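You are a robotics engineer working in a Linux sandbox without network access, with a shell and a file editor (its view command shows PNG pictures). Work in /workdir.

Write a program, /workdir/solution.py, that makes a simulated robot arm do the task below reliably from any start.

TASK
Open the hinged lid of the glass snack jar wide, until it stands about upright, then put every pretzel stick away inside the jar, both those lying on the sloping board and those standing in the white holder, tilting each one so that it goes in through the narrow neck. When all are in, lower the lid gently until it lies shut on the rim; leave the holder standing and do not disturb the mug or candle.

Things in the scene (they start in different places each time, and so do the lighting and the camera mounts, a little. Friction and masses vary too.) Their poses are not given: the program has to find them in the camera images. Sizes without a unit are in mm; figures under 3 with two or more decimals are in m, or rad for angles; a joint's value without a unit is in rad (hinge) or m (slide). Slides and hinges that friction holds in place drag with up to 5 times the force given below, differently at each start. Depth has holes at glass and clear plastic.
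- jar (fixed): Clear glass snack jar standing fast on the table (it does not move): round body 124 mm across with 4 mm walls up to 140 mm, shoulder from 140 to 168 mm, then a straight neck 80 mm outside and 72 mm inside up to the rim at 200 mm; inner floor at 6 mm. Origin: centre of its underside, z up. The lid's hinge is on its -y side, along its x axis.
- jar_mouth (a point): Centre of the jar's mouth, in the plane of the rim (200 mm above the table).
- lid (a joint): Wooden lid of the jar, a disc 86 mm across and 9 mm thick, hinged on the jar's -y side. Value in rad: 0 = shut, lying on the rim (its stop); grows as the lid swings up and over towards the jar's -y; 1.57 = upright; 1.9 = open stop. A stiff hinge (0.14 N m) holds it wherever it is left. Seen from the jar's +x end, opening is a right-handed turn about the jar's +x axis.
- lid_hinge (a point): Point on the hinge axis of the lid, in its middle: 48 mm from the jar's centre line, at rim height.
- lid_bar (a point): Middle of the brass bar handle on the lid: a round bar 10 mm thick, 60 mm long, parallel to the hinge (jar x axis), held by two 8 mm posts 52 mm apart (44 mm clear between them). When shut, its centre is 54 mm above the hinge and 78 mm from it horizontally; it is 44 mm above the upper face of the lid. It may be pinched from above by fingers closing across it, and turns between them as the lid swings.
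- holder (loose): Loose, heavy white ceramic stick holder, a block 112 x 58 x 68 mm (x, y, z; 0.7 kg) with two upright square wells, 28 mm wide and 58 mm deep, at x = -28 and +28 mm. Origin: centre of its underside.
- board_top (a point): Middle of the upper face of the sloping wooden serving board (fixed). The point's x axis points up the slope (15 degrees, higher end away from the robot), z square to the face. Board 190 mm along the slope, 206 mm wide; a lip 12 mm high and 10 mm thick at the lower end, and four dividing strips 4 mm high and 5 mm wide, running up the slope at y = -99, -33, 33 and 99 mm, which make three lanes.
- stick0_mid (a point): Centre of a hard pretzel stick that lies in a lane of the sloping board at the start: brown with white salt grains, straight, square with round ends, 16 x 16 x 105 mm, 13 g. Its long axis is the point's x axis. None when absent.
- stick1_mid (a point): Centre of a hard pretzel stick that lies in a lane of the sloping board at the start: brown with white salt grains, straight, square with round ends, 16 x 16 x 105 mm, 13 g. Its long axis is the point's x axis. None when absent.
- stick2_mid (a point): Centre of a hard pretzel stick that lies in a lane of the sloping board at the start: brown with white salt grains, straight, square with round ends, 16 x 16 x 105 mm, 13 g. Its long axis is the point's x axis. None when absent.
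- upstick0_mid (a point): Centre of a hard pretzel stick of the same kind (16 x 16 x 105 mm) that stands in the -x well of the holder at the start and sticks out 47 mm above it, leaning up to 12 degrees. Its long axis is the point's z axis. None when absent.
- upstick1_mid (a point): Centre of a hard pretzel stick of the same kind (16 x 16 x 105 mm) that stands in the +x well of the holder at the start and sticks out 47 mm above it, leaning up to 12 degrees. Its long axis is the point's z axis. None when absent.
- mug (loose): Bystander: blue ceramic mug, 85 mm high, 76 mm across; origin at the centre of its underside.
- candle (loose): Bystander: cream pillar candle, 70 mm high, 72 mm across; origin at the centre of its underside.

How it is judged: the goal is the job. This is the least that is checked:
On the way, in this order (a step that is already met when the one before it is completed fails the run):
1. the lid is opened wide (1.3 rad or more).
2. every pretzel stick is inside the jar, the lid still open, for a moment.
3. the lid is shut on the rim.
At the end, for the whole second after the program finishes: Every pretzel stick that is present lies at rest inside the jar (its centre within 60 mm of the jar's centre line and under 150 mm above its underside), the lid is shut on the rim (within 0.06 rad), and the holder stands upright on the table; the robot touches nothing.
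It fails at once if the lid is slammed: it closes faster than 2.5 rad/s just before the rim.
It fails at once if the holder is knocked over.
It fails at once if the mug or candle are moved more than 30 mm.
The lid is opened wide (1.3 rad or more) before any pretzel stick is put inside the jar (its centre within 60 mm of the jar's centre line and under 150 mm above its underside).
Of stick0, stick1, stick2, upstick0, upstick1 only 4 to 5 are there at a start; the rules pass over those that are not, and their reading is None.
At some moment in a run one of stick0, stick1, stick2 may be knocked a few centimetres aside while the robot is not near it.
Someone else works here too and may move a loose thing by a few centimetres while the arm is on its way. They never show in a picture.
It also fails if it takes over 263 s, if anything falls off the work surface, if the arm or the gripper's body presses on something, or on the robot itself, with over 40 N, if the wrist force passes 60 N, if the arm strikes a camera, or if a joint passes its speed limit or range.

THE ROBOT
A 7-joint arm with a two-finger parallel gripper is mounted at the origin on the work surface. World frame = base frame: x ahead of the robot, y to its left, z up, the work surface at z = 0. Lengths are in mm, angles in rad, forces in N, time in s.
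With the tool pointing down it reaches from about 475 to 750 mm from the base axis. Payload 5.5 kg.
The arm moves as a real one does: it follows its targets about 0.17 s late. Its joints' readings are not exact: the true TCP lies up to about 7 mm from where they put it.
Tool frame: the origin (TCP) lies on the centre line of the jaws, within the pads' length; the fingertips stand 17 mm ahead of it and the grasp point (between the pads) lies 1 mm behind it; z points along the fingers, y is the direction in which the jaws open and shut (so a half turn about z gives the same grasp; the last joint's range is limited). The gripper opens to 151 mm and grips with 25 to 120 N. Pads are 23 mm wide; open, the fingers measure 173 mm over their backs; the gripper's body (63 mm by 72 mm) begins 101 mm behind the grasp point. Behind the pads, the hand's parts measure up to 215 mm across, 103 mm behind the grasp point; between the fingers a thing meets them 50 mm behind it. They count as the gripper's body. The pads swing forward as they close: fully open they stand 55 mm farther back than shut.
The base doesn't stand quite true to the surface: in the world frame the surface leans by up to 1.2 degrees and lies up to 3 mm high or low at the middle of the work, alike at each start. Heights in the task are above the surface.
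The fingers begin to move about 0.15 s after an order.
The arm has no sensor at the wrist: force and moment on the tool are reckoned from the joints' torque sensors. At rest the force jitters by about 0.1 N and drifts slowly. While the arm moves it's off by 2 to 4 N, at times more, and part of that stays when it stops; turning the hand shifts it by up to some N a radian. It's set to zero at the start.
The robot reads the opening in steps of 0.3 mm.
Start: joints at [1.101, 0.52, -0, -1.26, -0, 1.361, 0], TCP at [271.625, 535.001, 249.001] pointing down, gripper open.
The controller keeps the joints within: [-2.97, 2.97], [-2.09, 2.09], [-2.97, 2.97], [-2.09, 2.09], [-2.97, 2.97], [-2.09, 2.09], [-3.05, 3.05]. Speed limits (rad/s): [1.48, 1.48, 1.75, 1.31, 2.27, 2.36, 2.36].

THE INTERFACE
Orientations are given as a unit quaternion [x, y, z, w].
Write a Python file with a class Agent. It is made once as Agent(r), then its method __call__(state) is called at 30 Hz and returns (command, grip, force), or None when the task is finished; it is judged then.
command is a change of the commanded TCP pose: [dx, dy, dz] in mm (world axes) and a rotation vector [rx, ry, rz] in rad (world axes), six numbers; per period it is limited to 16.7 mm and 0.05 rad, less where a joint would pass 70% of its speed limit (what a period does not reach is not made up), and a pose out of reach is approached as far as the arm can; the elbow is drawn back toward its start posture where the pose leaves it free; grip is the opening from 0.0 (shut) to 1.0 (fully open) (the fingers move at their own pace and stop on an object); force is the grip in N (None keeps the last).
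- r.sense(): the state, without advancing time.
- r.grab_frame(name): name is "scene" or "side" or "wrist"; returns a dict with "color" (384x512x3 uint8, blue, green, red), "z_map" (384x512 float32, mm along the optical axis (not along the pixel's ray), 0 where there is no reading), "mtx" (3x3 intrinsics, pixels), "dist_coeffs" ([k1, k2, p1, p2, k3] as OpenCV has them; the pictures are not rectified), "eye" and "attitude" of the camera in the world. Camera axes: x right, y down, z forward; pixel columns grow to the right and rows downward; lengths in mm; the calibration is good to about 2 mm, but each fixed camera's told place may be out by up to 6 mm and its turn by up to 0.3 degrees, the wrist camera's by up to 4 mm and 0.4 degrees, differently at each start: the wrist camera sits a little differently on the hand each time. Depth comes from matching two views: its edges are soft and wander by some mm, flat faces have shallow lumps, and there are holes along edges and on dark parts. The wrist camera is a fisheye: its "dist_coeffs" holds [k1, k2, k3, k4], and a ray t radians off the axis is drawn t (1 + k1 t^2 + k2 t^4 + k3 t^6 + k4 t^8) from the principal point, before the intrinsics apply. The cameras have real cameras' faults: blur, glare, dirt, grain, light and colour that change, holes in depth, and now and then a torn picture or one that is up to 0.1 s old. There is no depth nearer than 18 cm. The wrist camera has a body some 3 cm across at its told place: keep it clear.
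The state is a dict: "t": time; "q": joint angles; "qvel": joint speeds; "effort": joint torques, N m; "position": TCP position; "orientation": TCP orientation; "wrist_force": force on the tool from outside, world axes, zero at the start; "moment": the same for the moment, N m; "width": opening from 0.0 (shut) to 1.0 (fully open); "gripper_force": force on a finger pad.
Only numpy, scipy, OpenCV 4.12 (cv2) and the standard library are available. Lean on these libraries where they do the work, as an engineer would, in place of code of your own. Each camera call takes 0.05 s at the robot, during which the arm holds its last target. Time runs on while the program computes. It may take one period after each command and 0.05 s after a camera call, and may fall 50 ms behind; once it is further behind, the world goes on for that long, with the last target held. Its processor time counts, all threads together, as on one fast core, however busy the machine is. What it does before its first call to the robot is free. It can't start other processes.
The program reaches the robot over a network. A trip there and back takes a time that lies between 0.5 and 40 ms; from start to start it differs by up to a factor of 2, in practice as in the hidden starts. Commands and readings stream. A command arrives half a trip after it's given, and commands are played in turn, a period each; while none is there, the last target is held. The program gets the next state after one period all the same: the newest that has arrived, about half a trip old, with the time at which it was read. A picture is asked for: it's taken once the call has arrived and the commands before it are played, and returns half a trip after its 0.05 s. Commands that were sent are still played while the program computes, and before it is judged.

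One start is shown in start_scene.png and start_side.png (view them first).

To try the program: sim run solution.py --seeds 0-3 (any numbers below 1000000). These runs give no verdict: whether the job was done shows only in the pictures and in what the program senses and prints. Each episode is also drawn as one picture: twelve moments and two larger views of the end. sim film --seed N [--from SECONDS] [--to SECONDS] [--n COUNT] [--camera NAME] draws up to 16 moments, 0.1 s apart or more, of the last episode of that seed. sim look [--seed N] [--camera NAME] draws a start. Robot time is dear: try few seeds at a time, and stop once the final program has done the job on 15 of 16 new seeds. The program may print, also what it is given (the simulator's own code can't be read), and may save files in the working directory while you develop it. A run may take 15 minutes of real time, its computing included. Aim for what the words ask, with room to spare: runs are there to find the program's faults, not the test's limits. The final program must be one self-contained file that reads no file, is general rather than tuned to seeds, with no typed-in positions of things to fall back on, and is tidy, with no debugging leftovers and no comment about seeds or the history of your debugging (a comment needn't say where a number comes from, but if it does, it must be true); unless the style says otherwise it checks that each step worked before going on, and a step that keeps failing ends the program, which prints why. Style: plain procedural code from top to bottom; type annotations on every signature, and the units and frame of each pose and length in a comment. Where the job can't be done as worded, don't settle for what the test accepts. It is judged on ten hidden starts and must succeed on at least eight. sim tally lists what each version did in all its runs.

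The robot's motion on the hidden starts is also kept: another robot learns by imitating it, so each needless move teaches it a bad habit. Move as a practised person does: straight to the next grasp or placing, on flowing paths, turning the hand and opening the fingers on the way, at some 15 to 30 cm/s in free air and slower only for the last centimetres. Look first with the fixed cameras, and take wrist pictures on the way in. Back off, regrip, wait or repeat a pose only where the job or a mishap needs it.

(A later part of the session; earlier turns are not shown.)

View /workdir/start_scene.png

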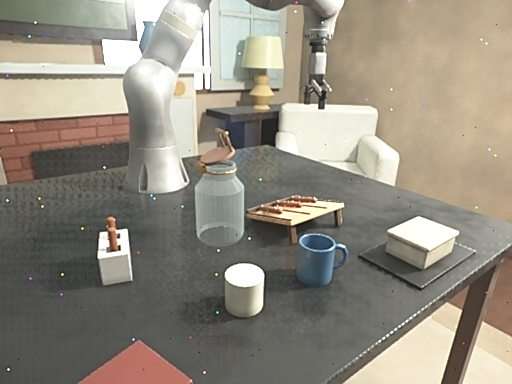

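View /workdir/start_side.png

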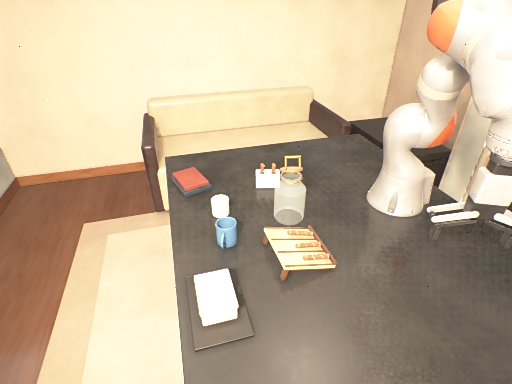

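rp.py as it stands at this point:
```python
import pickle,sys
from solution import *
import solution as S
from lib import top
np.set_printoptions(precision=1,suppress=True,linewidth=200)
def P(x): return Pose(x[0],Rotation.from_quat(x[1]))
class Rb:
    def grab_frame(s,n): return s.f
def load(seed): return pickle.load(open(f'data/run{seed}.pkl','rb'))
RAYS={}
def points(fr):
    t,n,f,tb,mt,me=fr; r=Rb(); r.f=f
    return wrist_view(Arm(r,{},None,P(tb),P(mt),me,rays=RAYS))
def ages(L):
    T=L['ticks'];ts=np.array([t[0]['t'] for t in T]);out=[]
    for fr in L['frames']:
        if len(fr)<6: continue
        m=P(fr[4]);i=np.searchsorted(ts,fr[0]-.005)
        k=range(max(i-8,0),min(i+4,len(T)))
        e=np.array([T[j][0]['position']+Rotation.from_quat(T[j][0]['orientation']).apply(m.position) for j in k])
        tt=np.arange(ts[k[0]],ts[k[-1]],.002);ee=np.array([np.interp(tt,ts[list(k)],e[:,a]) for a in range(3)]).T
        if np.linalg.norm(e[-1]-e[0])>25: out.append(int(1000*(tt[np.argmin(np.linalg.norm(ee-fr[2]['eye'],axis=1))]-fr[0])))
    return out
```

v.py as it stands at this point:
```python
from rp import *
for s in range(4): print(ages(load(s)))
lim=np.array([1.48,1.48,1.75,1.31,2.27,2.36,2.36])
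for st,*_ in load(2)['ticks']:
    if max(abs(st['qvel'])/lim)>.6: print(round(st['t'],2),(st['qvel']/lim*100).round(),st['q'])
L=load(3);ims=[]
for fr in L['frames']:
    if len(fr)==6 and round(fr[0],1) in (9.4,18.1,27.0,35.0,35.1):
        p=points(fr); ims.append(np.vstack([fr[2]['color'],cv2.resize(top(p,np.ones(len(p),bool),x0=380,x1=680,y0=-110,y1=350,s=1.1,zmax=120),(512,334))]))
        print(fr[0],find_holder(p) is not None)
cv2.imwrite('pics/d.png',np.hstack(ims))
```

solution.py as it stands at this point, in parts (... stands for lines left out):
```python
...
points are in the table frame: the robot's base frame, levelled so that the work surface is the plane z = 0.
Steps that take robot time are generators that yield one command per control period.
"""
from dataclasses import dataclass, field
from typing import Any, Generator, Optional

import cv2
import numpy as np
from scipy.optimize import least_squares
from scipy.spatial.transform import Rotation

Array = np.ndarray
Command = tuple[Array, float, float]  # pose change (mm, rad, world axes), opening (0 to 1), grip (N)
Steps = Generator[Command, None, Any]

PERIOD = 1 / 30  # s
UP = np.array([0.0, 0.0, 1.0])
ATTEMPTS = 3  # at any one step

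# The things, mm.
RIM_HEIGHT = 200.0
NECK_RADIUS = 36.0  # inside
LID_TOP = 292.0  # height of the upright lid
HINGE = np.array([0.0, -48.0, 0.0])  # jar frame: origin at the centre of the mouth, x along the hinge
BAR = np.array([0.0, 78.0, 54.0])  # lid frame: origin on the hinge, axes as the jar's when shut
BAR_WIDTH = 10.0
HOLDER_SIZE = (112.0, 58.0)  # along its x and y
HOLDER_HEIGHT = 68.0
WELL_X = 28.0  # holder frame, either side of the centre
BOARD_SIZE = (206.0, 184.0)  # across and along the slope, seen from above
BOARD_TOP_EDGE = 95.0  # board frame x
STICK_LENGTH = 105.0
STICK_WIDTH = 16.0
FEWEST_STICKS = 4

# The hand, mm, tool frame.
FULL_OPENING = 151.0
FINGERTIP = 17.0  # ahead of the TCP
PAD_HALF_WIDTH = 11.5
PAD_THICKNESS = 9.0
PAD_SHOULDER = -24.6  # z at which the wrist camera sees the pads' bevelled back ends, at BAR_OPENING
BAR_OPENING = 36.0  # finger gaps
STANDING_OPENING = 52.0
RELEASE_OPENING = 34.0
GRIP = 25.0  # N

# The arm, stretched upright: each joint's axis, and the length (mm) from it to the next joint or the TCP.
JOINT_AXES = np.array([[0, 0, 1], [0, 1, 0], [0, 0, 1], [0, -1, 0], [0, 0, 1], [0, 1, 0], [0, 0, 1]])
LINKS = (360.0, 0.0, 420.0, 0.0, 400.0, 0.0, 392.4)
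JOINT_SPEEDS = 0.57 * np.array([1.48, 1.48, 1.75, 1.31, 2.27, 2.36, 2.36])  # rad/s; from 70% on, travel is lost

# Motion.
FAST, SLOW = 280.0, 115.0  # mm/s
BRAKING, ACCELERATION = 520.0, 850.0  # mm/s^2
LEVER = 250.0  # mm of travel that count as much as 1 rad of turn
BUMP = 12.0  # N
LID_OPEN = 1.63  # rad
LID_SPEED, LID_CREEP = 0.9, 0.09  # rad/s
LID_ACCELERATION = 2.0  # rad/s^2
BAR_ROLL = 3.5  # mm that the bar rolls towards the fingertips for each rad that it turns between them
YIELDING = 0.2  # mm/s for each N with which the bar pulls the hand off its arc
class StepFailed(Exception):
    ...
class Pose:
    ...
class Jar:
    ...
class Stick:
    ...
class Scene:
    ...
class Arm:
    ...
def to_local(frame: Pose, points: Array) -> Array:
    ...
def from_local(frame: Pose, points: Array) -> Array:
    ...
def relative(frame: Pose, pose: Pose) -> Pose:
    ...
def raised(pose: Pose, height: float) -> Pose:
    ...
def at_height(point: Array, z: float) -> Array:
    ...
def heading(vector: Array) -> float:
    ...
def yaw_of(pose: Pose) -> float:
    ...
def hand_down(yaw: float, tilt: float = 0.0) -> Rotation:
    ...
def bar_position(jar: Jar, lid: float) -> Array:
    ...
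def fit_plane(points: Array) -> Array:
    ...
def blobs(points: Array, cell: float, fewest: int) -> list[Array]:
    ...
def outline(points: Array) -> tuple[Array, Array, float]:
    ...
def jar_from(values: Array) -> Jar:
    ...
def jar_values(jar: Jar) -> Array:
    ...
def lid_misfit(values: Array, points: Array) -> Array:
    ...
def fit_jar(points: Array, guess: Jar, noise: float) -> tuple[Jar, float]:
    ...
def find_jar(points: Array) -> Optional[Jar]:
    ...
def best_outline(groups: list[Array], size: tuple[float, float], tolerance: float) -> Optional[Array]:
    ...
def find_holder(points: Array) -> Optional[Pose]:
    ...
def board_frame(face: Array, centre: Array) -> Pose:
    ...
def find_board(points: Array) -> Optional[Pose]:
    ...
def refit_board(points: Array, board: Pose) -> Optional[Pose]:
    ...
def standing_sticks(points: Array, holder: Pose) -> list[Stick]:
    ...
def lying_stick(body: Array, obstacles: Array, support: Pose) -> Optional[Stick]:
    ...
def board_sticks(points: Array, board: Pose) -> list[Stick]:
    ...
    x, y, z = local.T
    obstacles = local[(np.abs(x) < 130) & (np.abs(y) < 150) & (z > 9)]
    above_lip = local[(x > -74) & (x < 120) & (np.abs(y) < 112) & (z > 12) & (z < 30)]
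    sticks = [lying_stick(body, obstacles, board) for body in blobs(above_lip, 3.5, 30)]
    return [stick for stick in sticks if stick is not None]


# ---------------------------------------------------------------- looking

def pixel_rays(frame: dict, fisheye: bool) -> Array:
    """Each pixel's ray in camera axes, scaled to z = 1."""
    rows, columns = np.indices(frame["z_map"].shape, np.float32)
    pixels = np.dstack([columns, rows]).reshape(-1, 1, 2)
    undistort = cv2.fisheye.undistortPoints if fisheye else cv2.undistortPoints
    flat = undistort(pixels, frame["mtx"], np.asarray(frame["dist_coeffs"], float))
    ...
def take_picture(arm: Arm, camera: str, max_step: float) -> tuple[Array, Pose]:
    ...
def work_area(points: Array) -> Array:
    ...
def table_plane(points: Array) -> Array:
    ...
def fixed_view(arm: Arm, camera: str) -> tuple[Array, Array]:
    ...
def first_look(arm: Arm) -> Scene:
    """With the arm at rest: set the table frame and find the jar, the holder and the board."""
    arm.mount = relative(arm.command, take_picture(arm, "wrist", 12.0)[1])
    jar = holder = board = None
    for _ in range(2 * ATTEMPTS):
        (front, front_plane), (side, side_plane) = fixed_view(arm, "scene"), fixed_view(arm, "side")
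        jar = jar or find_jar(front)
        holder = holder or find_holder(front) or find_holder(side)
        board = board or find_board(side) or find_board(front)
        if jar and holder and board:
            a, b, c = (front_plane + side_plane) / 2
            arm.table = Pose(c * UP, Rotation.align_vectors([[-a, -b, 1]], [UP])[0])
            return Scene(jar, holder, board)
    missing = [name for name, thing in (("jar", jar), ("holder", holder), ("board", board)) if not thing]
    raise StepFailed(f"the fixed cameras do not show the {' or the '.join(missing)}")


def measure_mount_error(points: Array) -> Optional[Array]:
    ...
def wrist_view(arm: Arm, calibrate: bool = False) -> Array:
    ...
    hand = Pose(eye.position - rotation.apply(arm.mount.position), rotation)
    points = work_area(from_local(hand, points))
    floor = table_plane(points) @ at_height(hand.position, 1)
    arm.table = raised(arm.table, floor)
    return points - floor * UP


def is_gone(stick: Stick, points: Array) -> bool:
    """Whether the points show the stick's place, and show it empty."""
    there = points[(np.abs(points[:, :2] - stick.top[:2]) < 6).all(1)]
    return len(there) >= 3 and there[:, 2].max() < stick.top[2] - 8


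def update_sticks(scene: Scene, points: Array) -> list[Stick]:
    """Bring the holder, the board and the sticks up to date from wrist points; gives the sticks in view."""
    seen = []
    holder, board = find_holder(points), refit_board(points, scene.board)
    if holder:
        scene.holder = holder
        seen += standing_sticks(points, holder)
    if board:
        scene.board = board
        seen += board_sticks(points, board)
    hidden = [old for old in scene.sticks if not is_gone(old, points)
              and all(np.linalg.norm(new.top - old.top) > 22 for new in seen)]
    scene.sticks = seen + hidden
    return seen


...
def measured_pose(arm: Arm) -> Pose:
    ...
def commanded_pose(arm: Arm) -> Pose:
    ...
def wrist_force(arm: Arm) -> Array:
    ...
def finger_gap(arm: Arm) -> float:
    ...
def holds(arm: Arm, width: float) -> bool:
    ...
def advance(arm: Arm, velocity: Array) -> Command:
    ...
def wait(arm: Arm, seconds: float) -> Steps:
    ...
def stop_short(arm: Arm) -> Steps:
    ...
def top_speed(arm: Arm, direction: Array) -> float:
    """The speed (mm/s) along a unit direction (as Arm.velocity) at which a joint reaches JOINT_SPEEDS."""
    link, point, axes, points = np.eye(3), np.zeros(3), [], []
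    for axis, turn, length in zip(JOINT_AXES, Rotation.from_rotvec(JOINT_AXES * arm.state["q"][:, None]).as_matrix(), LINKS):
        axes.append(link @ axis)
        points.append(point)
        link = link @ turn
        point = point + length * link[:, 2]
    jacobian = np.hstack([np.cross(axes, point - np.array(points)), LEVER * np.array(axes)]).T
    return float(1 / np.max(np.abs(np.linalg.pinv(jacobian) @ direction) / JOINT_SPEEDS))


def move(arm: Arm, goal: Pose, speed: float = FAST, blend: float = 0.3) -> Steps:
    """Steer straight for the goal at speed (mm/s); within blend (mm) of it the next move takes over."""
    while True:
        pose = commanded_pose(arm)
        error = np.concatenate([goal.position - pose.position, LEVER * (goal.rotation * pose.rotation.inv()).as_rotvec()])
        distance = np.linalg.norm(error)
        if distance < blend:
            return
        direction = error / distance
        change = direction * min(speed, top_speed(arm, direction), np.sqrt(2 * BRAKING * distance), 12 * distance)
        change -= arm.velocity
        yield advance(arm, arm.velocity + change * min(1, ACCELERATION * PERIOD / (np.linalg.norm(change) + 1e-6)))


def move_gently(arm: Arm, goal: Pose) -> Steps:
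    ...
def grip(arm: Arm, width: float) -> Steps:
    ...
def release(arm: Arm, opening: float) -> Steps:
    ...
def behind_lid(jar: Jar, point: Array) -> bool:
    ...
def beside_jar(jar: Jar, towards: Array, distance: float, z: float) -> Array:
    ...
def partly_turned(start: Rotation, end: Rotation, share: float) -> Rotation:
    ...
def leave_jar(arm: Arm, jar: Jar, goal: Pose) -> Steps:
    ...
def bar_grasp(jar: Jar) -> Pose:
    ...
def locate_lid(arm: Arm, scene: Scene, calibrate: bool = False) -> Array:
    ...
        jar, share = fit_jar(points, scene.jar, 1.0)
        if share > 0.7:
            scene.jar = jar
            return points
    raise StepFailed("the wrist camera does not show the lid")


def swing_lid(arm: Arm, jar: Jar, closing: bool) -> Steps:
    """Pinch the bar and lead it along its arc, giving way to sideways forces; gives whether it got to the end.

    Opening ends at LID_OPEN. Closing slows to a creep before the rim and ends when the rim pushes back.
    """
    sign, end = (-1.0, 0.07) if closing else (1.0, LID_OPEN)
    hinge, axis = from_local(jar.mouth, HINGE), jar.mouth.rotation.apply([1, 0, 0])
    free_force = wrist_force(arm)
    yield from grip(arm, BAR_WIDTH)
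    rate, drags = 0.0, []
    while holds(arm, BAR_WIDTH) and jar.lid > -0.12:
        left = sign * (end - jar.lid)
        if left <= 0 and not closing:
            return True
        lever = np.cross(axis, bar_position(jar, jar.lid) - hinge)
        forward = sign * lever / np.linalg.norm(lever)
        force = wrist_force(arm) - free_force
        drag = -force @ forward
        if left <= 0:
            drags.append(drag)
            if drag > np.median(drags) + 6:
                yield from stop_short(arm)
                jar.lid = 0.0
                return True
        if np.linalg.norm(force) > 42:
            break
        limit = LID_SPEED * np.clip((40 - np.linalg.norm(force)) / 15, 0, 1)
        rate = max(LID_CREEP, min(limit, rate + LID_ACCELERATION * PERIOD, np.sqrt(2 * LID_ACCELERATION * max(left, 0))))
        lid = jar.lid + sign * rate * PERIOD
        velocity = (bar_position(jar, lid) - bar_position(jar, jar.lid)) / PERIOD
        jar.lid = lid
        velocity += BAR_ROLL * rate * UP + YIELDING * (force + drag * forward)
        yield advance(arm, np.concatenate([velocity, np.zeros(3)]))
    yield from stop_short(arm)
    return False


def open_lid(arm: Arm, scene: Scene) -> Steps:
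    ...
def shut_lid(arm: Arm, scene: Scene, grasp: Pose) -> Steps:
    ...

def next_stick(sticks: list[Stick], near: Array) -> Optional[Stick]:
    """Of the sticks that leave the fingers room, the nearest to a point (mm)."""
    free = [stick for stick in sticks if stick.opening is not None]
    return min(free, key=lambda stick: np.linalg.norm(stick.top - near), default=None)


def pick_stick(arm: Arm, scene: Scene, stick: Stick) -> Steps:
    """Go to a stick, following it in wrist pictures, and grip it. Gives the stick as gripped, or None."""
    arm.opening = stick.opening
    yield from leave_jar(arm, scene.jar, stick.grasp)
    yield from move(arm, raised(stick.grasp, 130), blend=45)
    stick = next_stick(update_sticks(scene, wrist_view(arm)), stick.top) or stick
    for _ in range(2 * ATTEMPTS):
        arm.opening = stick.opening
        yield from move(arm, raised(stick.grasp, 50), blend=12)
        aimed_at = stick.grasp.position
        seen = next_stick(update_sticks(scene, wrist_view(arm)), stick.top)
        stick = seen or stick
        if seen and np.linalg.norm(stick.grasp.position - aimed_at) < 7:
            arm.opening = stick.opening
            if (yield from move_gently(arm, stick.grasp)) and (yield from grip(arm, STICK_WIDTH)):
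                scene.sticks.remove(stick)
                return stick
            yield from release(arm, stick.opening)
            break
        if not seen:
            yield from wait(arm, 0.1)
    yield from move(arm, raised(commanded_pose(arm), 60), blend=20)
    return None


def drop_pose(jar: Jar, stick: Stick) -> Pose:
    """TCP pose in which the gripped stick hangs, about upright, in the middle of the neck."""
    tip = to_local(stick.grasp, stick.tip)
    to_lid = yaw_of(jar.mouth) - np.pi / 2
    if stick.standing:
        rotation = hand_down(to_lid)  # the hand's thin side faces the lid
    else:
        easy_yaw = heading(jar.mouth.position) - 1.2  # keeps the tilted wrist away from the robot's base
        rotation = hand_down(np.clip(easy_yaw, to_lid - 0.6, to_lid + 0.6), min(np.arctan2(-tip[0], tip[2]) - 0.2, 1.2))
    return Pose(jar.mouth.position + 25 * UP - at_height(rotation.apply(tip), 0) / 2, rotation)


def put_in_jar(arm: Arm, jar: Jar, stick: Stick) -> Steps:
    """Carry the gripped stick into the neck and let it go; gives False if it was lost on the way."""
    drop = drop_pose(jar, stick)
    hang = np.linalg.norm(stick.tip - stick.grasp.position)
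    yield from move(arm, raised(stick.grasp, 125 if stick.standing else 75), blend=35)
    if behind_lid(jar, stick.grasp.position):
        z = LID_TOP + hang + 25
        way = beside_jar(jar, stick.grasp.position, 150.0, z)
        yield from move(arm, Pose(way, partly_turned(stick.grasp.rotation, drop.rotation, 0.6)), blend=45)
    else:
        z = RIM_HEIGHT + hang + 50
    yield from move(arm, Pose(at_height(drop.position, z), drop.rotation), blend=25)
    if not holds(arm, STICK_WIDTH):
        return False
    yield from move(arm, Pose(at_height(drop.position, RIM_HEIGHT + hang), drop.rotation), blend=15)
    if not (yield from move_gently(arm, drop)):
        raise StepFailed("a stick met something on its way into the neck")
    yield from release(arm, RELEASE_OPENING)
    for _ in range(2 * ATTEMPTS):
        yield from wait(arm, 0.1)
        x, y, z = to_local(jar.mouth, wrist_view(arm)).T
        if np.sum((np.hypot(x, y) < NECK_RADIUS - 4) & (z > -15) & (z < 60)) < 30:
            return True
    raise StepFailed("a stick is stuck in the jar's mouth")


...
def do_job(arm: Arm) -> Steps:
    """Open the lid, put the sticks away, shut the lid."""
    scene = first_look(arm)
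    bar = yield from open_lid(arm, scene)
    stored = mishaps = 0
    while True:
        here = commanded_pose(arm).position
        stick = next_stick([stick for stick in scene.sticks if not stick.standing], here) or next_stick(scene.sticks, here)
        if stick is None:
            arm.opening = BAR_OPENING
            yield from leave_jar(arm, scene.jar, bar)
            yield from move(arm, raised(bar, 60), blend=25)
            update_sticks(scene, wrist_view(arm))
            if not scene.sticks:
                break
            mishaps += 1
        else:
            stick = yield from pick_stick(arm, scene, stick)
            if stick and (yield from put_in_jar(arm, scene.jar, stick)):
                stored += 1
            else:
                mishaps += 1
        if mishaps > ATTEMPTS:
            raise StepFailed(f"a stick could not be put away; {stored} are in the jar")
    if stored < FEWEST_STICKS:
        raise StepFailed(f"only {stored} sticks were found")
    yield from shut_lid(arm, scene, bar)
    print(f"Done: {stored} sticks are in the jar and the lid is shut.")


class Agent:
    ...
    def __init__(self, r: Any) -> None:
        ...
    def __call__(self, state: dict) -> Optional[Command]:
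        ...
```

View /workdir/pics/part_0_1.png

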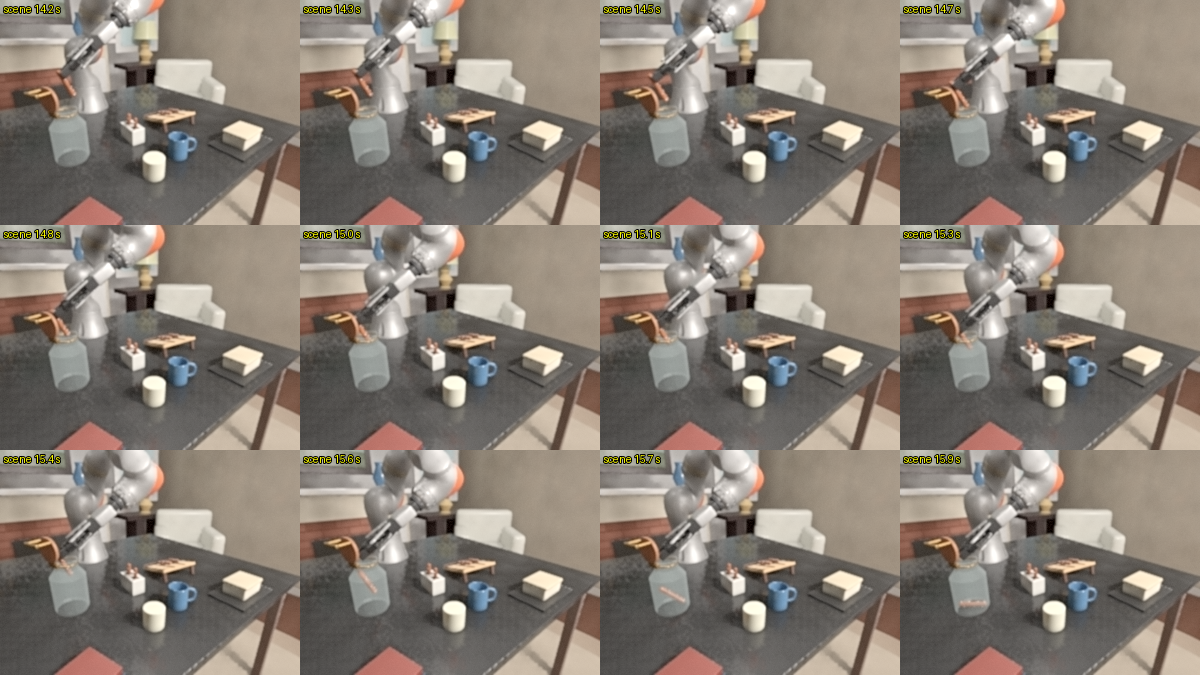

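```bash
cd /workdir; python3 - <<'E'
s=open('solution.py').read()
def rep(a,b):
    global s
    assert s.count(a)==1,(s.count(a),a)
    s=s.replace(a,b)
def between(a,b,new):
    global s
    i=s.index(a);j=s.index(b,i); s=s[:i]+new+s[j:]
rep("from scipy.optimize import least_squares\n","from scipy.optimize import least_squares, linear_sum_assignment\n")
rep("from scipy.spatial.transform","from scipy.spatial.distance import cdist\nfrom scipy.spatial.transform")
rep("PERIOD = 1 / 30  # s\n","PERIOD = 1 / 30  # s\nLAG = 0.2  # s from a command to the reading that shows it\n")
rep("RIM_HEIGHT = 200.0\n","RIM_HEIGHT = 200.0\nJAR_RADIUS = 62.0\n")
rep('''    link, point, axes, points = np.eye(3), np.zeros(3), [], []
    for axis, turn, length in zip(JOINT_AXES, Rotation.from_rotvec(JOINT_AXES * arm.state["q"][:, None]).as_matrix(), LINKS):
''','''    angles = np.asarray(arm.state["q"]) + LAG * np.asarray(arm.state["qvel"])
    turns = Rotation.from_rotvec(JOINT_AXES * angles[:, None]).as_matrix()
    link, point, axes, points = np.eye(3), np.zeros(3), [], []
    for axis, turn, length in zip(JOINT_AXES, turns, LINKS):
''')
rep('''# ---------------------------------------------------------------- looking
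''','''def stray_sticks(points: Array, jar: Jar) -> list[Stick]:
    """Sticks that have ended up on the table. The hand has no room for those close to anything tall."""
    things = points[points[:, 2] > 12]
    tall = things[things[:, 2] > 45]
    sticks = []
    for body in blobs(things, 4.0, 60):
        centre, (length, width), _ = outline(body)
        from_jar = np.linalg.norm(at_height(centre - jar.mouth.position, 0))
        if body[:, 2].max() > 24 or abs(length - STICK_LENGTH) > 15 or not 9 < width < 26 or from_jar < JAR_RADIUS:
            continue
        stick = lying_stick(body, things, Pose(np.zeros(3), Rotation.identity()))
        if stick is None:
            continue
        beside_tall = (np.abs(to_local(stick.grasp, tall)[:, :2]) < [35, 65]).all(1).any()
        if beside_tall or np.linalg.norm(at_height(stick.top - jar.mouth.position, 0)) < JAR_RADIUS + 70:
            stick.opening = None
        sticks.append(stick)
    return sticks


# ---------------------------------------------------------------- looking
''')
between("def is_gone","def update_sticks","")
rep('''    seen = []
    holder, board''','''    seen = stray_sticks(points, scene.jar)
    holder, board''')
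between("    hidden = [old for","    return seen\n",'''    # A known stick that none in view accounts for, moved or not, is taken to be hidden and is kept.
    matched = []
    if seen and scene.sticks:
        distances = cdist([old.top for old in scene.sticks], [new.top for new in seen])
        pairs = linear_sum_assignment(np.minimum(distances, FARTHEST_KNOCK))
        matched = pairs[0][distances[pairs] < FARTHEST_KNOCK]
    scene.sticks = seen + [old for index, old in enumerate(scene.sticks) if index not in matched]
''')
rep("FEWEST_STICKS = 4\n","FEWEST_STICKS = 4\nFARTHEST_KNOCK = 90.0  # a stick seen within this distance of a known one may be that one, moved\n")
between("def pick_stick","def drop_pose",'''def viewpoint(stick: Stick, setback: float) -> Pose:
    """TCP pose over a stick, set back (mm) so that the fingers do not hide it from the wrist camera."""
    return Pose(from_local(stick.grasp, np.array([-setback, 0, -130])), stick.grasp.rotation)


def sight_stick(arm: Arm, scene: Scene, stick: Stick) -> Optional[Stick]:
    """The stick, or else one beside it, as a new wrist picture shows it; None if it shows none to grip."""
    seen = update_sticks(scene, wrist_view(arm))
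    return next_stick([new for new in seen if new.standing == stick.standing
                       and np.linalg.norm(new.top - stick.top) < FARTHEST_KNOCK], stick.top)


def pick_stick(arm: Arm, scene: Scene, stick: Stick) -> Steps:
    """Go to a stick, following it in wrist pictures, and grip it. Gives the stick as gripped, or None."""
    arm.opening = stick.opening
    yield from leave_jar(arm, scene.jar, stick.grasp)
    yield from move(arm, viewpoint(stick, 30), blend=45)
    stick = sight_stick(arm, scene, stick) or stick
    for _ in range(2 * ATTEMPTS):
        arm.opening = stick.opening
        yield from move(arm, raised(stick.grasp, 50), blend=12)
        seen = sight_stick(arm, scene, stick)
        if seen is None:
            yield from move(arm, viewpoint(stick, 70))
            seen = sight_stick(arm, scene, stick)
        elif np.linalg.norm(seen.grasp.position - stick.grasp.position) < 7:
            arm.opening = seen.opening
            if (yield from move_gently(arm, seen.grasp)) and (yield from grip(arm, STICK_WIDTH)):
                scene.sticks.remove(seen)
                return seen
            yield from release(arm, seen.opening)
            break
        if seen is None:
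            scene.sticks = [other for other in scene.sticks if other is not stick]
            return None
        stick = seen
    yield from move(arm, raised(commanded_pose(arm), 60), blend=20)
    return None


''')
rep('''    yield from move(arm, raised(stick.grasp, 125 if stick.standing else 75), blend=35)
    if behind_lid(jar, stick.grasp.position):
        z = LID_TOP + hang + 25
        way = beside_jar(jar, stick.grasp.position, 150.0, z)
        yield from move(arm, Pose(way, partly_turned(stick.grasp.rotation, drop.rotation, 0.6)), blend=45)
    else:
        z = RIM_HEIGHT + hang + 50
''','''    start, over_lid = stick.grasp, behind_lid(jar, stick.grasp.position)
    z = LID_TOP + hang + 25 if over_lid else RIM_HEIGHT + hang + 45
    # Straight up until the stick is free and the way to the jar rises at no more than 45 degrees.
    free = 222.0 if stick.standing else 145.0
    lift = max(free, z - np.linalg.norm(at_height(drop.position - start.position, 0)))
    yield from move(arm, Pose(at_height(start.position, lift), start.rotation), blend=35)
    if over_lid:
        way = beside_jar(jar, start.position, 150.0, z)
        yield from move(arm, Pose(way, partly_turned(start.rotation, drop.rotation, 0.6)), blend=45)
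''')
open('solution.py','w').write(s)
E
cat > kin.py <<'E'
# offline kinematic check of transfers: clearance to jar / lid, joint margins, speeds
import solution as S, itertools,sys
from solution import *
np.set_printoptions(precision=2,suppress=True,linewidth=200)
lim=np.array([1.48,1.48,1.75,1.31,2.27,2.36,2.36]);rng=np.array([2.97,2.09,2.97,2.09,2.97,2.09,3.05])
def fk(q):
    Rm=np.eye(3);p=np.zeros(3);A=[];Pn=[]
    for a,t,l in zip(JOINT_AXES,Rotation.from_rotvec(JOINT_AXES*q[:,None]).as_matrix(),LINKS):
        A.append(Rm@a);Pn.append(p);Rm=Rm@t;p=p+l*Rm[:,2]
    return p,Rotation.from_matrix(Rm@np.diag([-1,-1,1])),np.hstack([np.cross(A,p-np.array(Pn)),np.array(A)]).T
q0=np.array([1.101,.52,0,-1.26,0,1.361,0]); assert np.allclose(abs(fk(q0)[1].as_quat()),[.852,.523,0,0],atol=.01),fk(q0)[1].as_quat()
def hand_pts(w,tip):
    h=w/2
    pts=[(x,y*s,z) for s in(1,-1) for x,y,z in [(a*11.5,h+b,c) for a in(1,-1) for b in(0,9) for c in(17,0,-25)]+[(a*22,h+b,c) for a in(1,-1) for b,c in((15,-45),(38,-45),(38,-75),(30,-100))]+[(a*36,b,c) for a in(1,-1) for b in(0,42) for c in(-100,-150,-200)]]
    pts=[(p,0) for p in pts]+[((95,0,-205),20)]
    if tip is not None: pts+=[(tip*k,9) for k in np.linspace(-.2,.95,12)]
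    return np.array([p for p,_ in pts],float),np.array([r for _,r in pts])
prof=np.array([(62,0),(62,140),(40,168),(44,188),(40,200),(36,200),(36,168),(58,140)],float)
prof=np.vstack([np.linspace(a,b,30) for a,b in zip(prof,prof[1:])])
def clear(jar,pose,w,tip):
    p,r=hand_pts(w,tip);W=from_local(pose,p);l=to_local(jar.mouth,W)
    dj=(cdist(np.c_[np.hypot(l[:,0],l[:,1]),l[:,2]+200],prof).min(1)-r).min()
    x,y,z=to_local(Pose(from_local(jar.mouth,HINGE),jar.mouth.rotation*Rotation.from_euler('x',jar.lid)),W).T
    dd=np.hypot(np.maximum(np.hypot(x,y-48)-43,0),z-np.clip(z,0,10))
    db=np.sqrt(np.maximum(abs(x)-30,0)**2+(y-78)**2+(z-np.clip(z,10,54))**2)-5
    return dj,(np.minimum(dd,db)-r).min()
class Sim:
    def __init__(s,pose,jar):
        s.q=q0.copy();s.jar=jar
        for i in range(150): s.ik(pose,.1)
        s.h=[s.q.copy()]*3;s.a=s.q.copy();s.b=s.q.copy()
        s.arm=Arm(None,{},pose,Pose(np.zeros(3),Rotation.identity()));s.w=34;s.tip=None;s.state(s.q*0)
    def ik(s,g,k=1):
        p,r,J=fk(s.q);Ji=np.linalg.pinv(J*np.array([1,1,1,250,250,250])[:,None])
        d=Ji@np.r_[g.position-p,250*(g.rotation*r.inv()).as_rotvec()]*k
        d+=(np.eye(7)-np.linalg.pinv(J)@J)@(q0-s.q)*np.array([0,0,1,0,0,0,0]).any()*.01; s.q=s.q+d;return d
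    def state(s,v):
        p,r,_=fk(s.b);s.arm.state=dict(q=s.b,qvel=v,position=p,orientation=r.as_quat(),wrist_force=np.zeros(3),width=s.w/151,gripper_force=25 if s.tip is not None else 0)
    def run(s,gen):
        out=[]
        for c in gen:
            d=s.ik(s.arm.command);s.h.append(s.q.copy());s.a=s.a+(s.h[-3]-s.a)*.37;v=(s.a-s.b)*.37;s.b=s.b+v
            if s.arm.opening>0: s.w=s.arm.opening; s.tip=None
            s.state(v*30);out.append((*clear(s.jar,measured_pose(s.arm),s.w,s.tip),(rng-abs(s.q)).min(),-(abs(d)*30/lim).max(),))
        return np.r_[np.min(out,0),len(out)/30]
S.wrist_view=lambda *a,**k:np.zeros((1,3))
def lying(x,y,yaw):
    g=Pose(np.array([x,y,69.]),hand_down(yaw));return Stick(g.position,from_local(g,np.array([-80,0,39.])),g,34,False)
def standing(x,y,yaw):
    g=Pose(np.array([x,y,97.]),hand_down(yaw));return Stick(g.position,from_local(g,np.array([0,0,87.])),g,52,True)
if __name__=='__main__':
  res={}
  r=np.random.default_rng(0)
  for it in range(int(sys.argv[1])):
    near=it%2; c=lambda *a:r.choice(a)
    jar=jar_from(np.array([c(480,590),c(-20,-60) if near else c(-265,-300),200,c(-.45,.45),1.6]))
    ly=lying(c(485,610),c(120,320),c(-.45,.35)); sd=standing(c(455,610),c(-245,-305) if near else c(-20,-65),c(-.5,.5))
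    bar=bar_grasp(jar)
    def go(sim,st):
        sim.arm.opening=st.opening
        yield from leave_jar(sim.arm,jar,st.grasp); yield from move(sim.arm,viewpoint(st,30),blend=45); yield from move(sim.arm,raised(st.grasp,50),blend=12); yield from move_gently(sim.arm,st.grasp); yield from wait(sim.arm,.3)
    def put(sim,st):
        sim.arm.opening=0;sim.w=15;sim.tip=to_local(st.grasp,st.tip);sim.state(sim.q*0); yield from put_in_jar(sim.arm,jar,st)
    def tobar(sim):
        sim.arm.opening=36; yield from leave_jar(sim.arm,jar,bar); yield from move(sim.arm,raised(bar,60),blend=25); yield from move(sim.arm,raised(bar,35),blend=12)
    sim=Sim(raised(bar,30),jar)
    for name,g in [('bar>lying',go(sim,ly)),('put lying',put(sim,ly)),('lying>lying',go(sim,ly)),('put lying',put(sim,ly)),('lying>stand',go(sim,sd)),('put stand',put(sim,sd)),('stand>stand',go(sim,sd)),('put stand',put(sim,sd)),('stand>bar',tobar(sim))]:
        res.setdefault((near,name),[]).append(sim.run(g))
  print('near, leg: min jar clearance, lid clearance, joint margin, -joint speed; mean time')
  for k,v in sorted(res.items()): v=np.array(v);print(k,v.min(0)[:4],v[:,4].mean().round(2))
E
time OMP_NUM_THREADS=1 python3 kin.py 50
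```

```text
near, leg: min jar clearance, lid clearance, joint margin, -joint speed; mean time
(0, 'bar>lying') [  51.4    -4.95   -2.51 -105.38] 4.28
(0, 'lying>lying') [ 8.53  9.79 -0.75 -0.46] 4.17
(0, 'lying>stand') [ 6.16  4.71 -0.82 -0.56] 3.6
(0, 'put lying') [ 9.2   9.73 -0.69 -0.51] 4.39
(0, 'put stand') [12.16 27.23 -0.83 -0.57] 3.75
(0, 'stand>bar') [   10.98     9.88   -56.07 -1214.93] 2.53
(0, 'stand>stand') [ 8.69 28.21 -0.89 -0.57] 3.37
(1, 'bar>lying') [18.94  4.24  0.29 -0.57] 3.38
(1, 'lying>lying') [ 8.48  9.78  0.18 -0.57] 3.44
(1, 'lying>stand') [ 6.33 -3.08  0.12 -0.63] 4.17
(1, 'put lying') [ 9.21  9.73  0.19 -0.57] 3.69
(1, 'put stand') [12.16 16.35  0.28 -0.54] 4.12
(1, 'stand>bar') [10.98 27.51  0.33 -0.53] 2.33
(1, 'stand>stand') [ 8.75 -2.89  0.36 -0.53] 3.87

real	0m46.286s
user	0m46.089s
sys	0m0.088s
```

```bash
cd /workdir; cat > ed.py <<'E'
s=open('solution.py').read()
def rep(a,b):
    global s
    assert s.count(a)==1,(s.count(a),a)
    s=s.replace(a,b)
def between(a,b,new):
    global s
    i=s.index(a);j=s.index(b,i); s=s[:i]+new+s[j:]
def save(): open('solution.py','w').write(s)
E
python3 - <<'E'
exec(open('ed.py').read())
rep("JOINT_SPEEDS =","WRIST_REACH = 790.0  # mm from the shoulder, with the elbow still a little bent\nJOINT_SPEEDS =")
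rep('''def move(arm: Arm, goal''','''def within_reach(arm: Arm, goal: Pose) -> Pose:
    """The goal, with the hand leant towards the base if the wrist would otherwise be too far out."""
    stretch = from_local(goal, -LINKS[-1] * UP) - to_local(arm.table, LINKS[0] * UP)
    excess = max(np.linalg.norm(stretch) - WRIST_REACH, 0)
    axis = np.cross(stretch, UP)
    return Pose(goal.position, Rotation.from_rotvec(axis / np.linalg.norm(axis) * excess / LINKS[-1]) * goal.rotation)


def move(arm: Arm, goal''')
rep('''takes over."""
    while True:''','''takes over."""
    goal = within_reach(arm, goal)
    while True:''')
rep('''    arm.opening = stick.opening
    yield from leave_jar(arm, scene.jar, stick.grasp)
''','''    yield from leave_jar(arm, scene.jar, stick.grasp)
    arm.opening = stick.opening
''')
rep("jar.mouth.position + 25 * UP","jar.mouth.position + 27 * UP")
rep('''def swing_lid(''','''def sight_bar(points: Array, grasp: Pose) -> Pose:
    """The grasp, moved sideways onto the bar if the points (mm) show it to be over 3 mm off."""
    local = to_local(grasp, points)
    top = local[(np.abs(local - [0, 0, -6]) < [17, 30, 8]).all(1)]
    offset = np.median(top[:, 1]) if len(top) >= 20 else 0.0
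    return Pose(from_local(grasp, np.array([0, offset, 0])), grasp.rotation) if abs(offset) > 3 else grasp


def swing_lid(''')
rep('''            update_sticks(scene, wrist_view(arm))
            if not scene.sticks:
''','''            points = wrist_view(arm)
            update_sticks(scene, points)
            if not scene.sticks:
''')
rep("yield from shut_lid(arm, scene, bar)","yield from shut_lid(arm, scene, sight_bar(points, bar))")
save()
k=open('kin.py').read()
k=k.replace("        sim.arm.opening=st.opening\n        yield from leave_jar(sim.arm,jar,st.grasp);","        yield from leave_jar(sim.arm,jar,st.grasp); sim.arm.opening=st.opening;")
open('kin.py','w').write(k)
E
OMP_NUM_THREADS=1 python3 kin.py 60 &
cat > v.py <<'E'
from rp import *
n=0
for s in range(4):
    L=load(s); jar=jar_from(L['scene'][0])
    W=[f for f in L['frames'] if len(f)==6]
    for fr in W:
        p=points(fr); n+=1
        st=stray_sticks(p,jar)
        if st: print(s,fr[0],[x.top for x in st])
    p=points(W[-2]); jar.lid=1.63; g=bar_grasp(jar); l=to_local(g,p); t=l[(np.abs(l - [0, 0, -6]) < [17, 30, 8]).all(1)]; print(len(t),np.median(t,0),t.std(0))
print(n)
E
python3 v.py; wait
```

```text
65 [ 2.6 -1.6 -9. ] [10.7  1.6  2.4]
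69 [ -0.9  -1.9 -10.2] [8.8 2.1 2.8]
65 [ 1.6 -1.7 -7.1] [8.2 1.6 1.6]
67 [  1.6  -0.5 -10.1] [9.1 1.7 2.4]
74
near, leg: min jar clearance, lid clearance, joint margin, -joint speed; mean time
(0, 'bar>lying') [86.54 18.66  0.15 -0.57] 4.2
(0, 'lying>lying') [10.04  9.84  0.17 -0.46] 4.11
(0, 'lying>stand') [10.02  9.84  0.07 -0.56] 3.58
(0, 'put lying') [10.74  9.76  0.24 -0.51] 4.3
(0, 'put stand') [13.83 27.3   0.18 -0.57] 3.7
(0, 'stand>bar') [12.66 25.82  0.35 -0.5 ] 2.33
(0, 'stand>stand') [12.76 28.    0.18 -0.57] 3.35
(1, 'bar>lying') [17.86 20.44  0.29 -0.57] 3.34
(1, 'lying>lying') [10.    9.84  0.14 -0.57] 3.43
(1, 'lying>stand') [10.1  -3.1   0.12 -0.63] 4.19
(1, 'put lying') [ 1.43  9.8   0.16 -0.59] 3.67
(1, 'put stand') [13.87 16.14  0.28 -0.54] 4.11
(1, 'stand>bar') [12.67 27.54  0.33 -0.53] 2.33
(1, 'stand>stand') [13.18 -2.86  0.36 -0.54] 3.88
```

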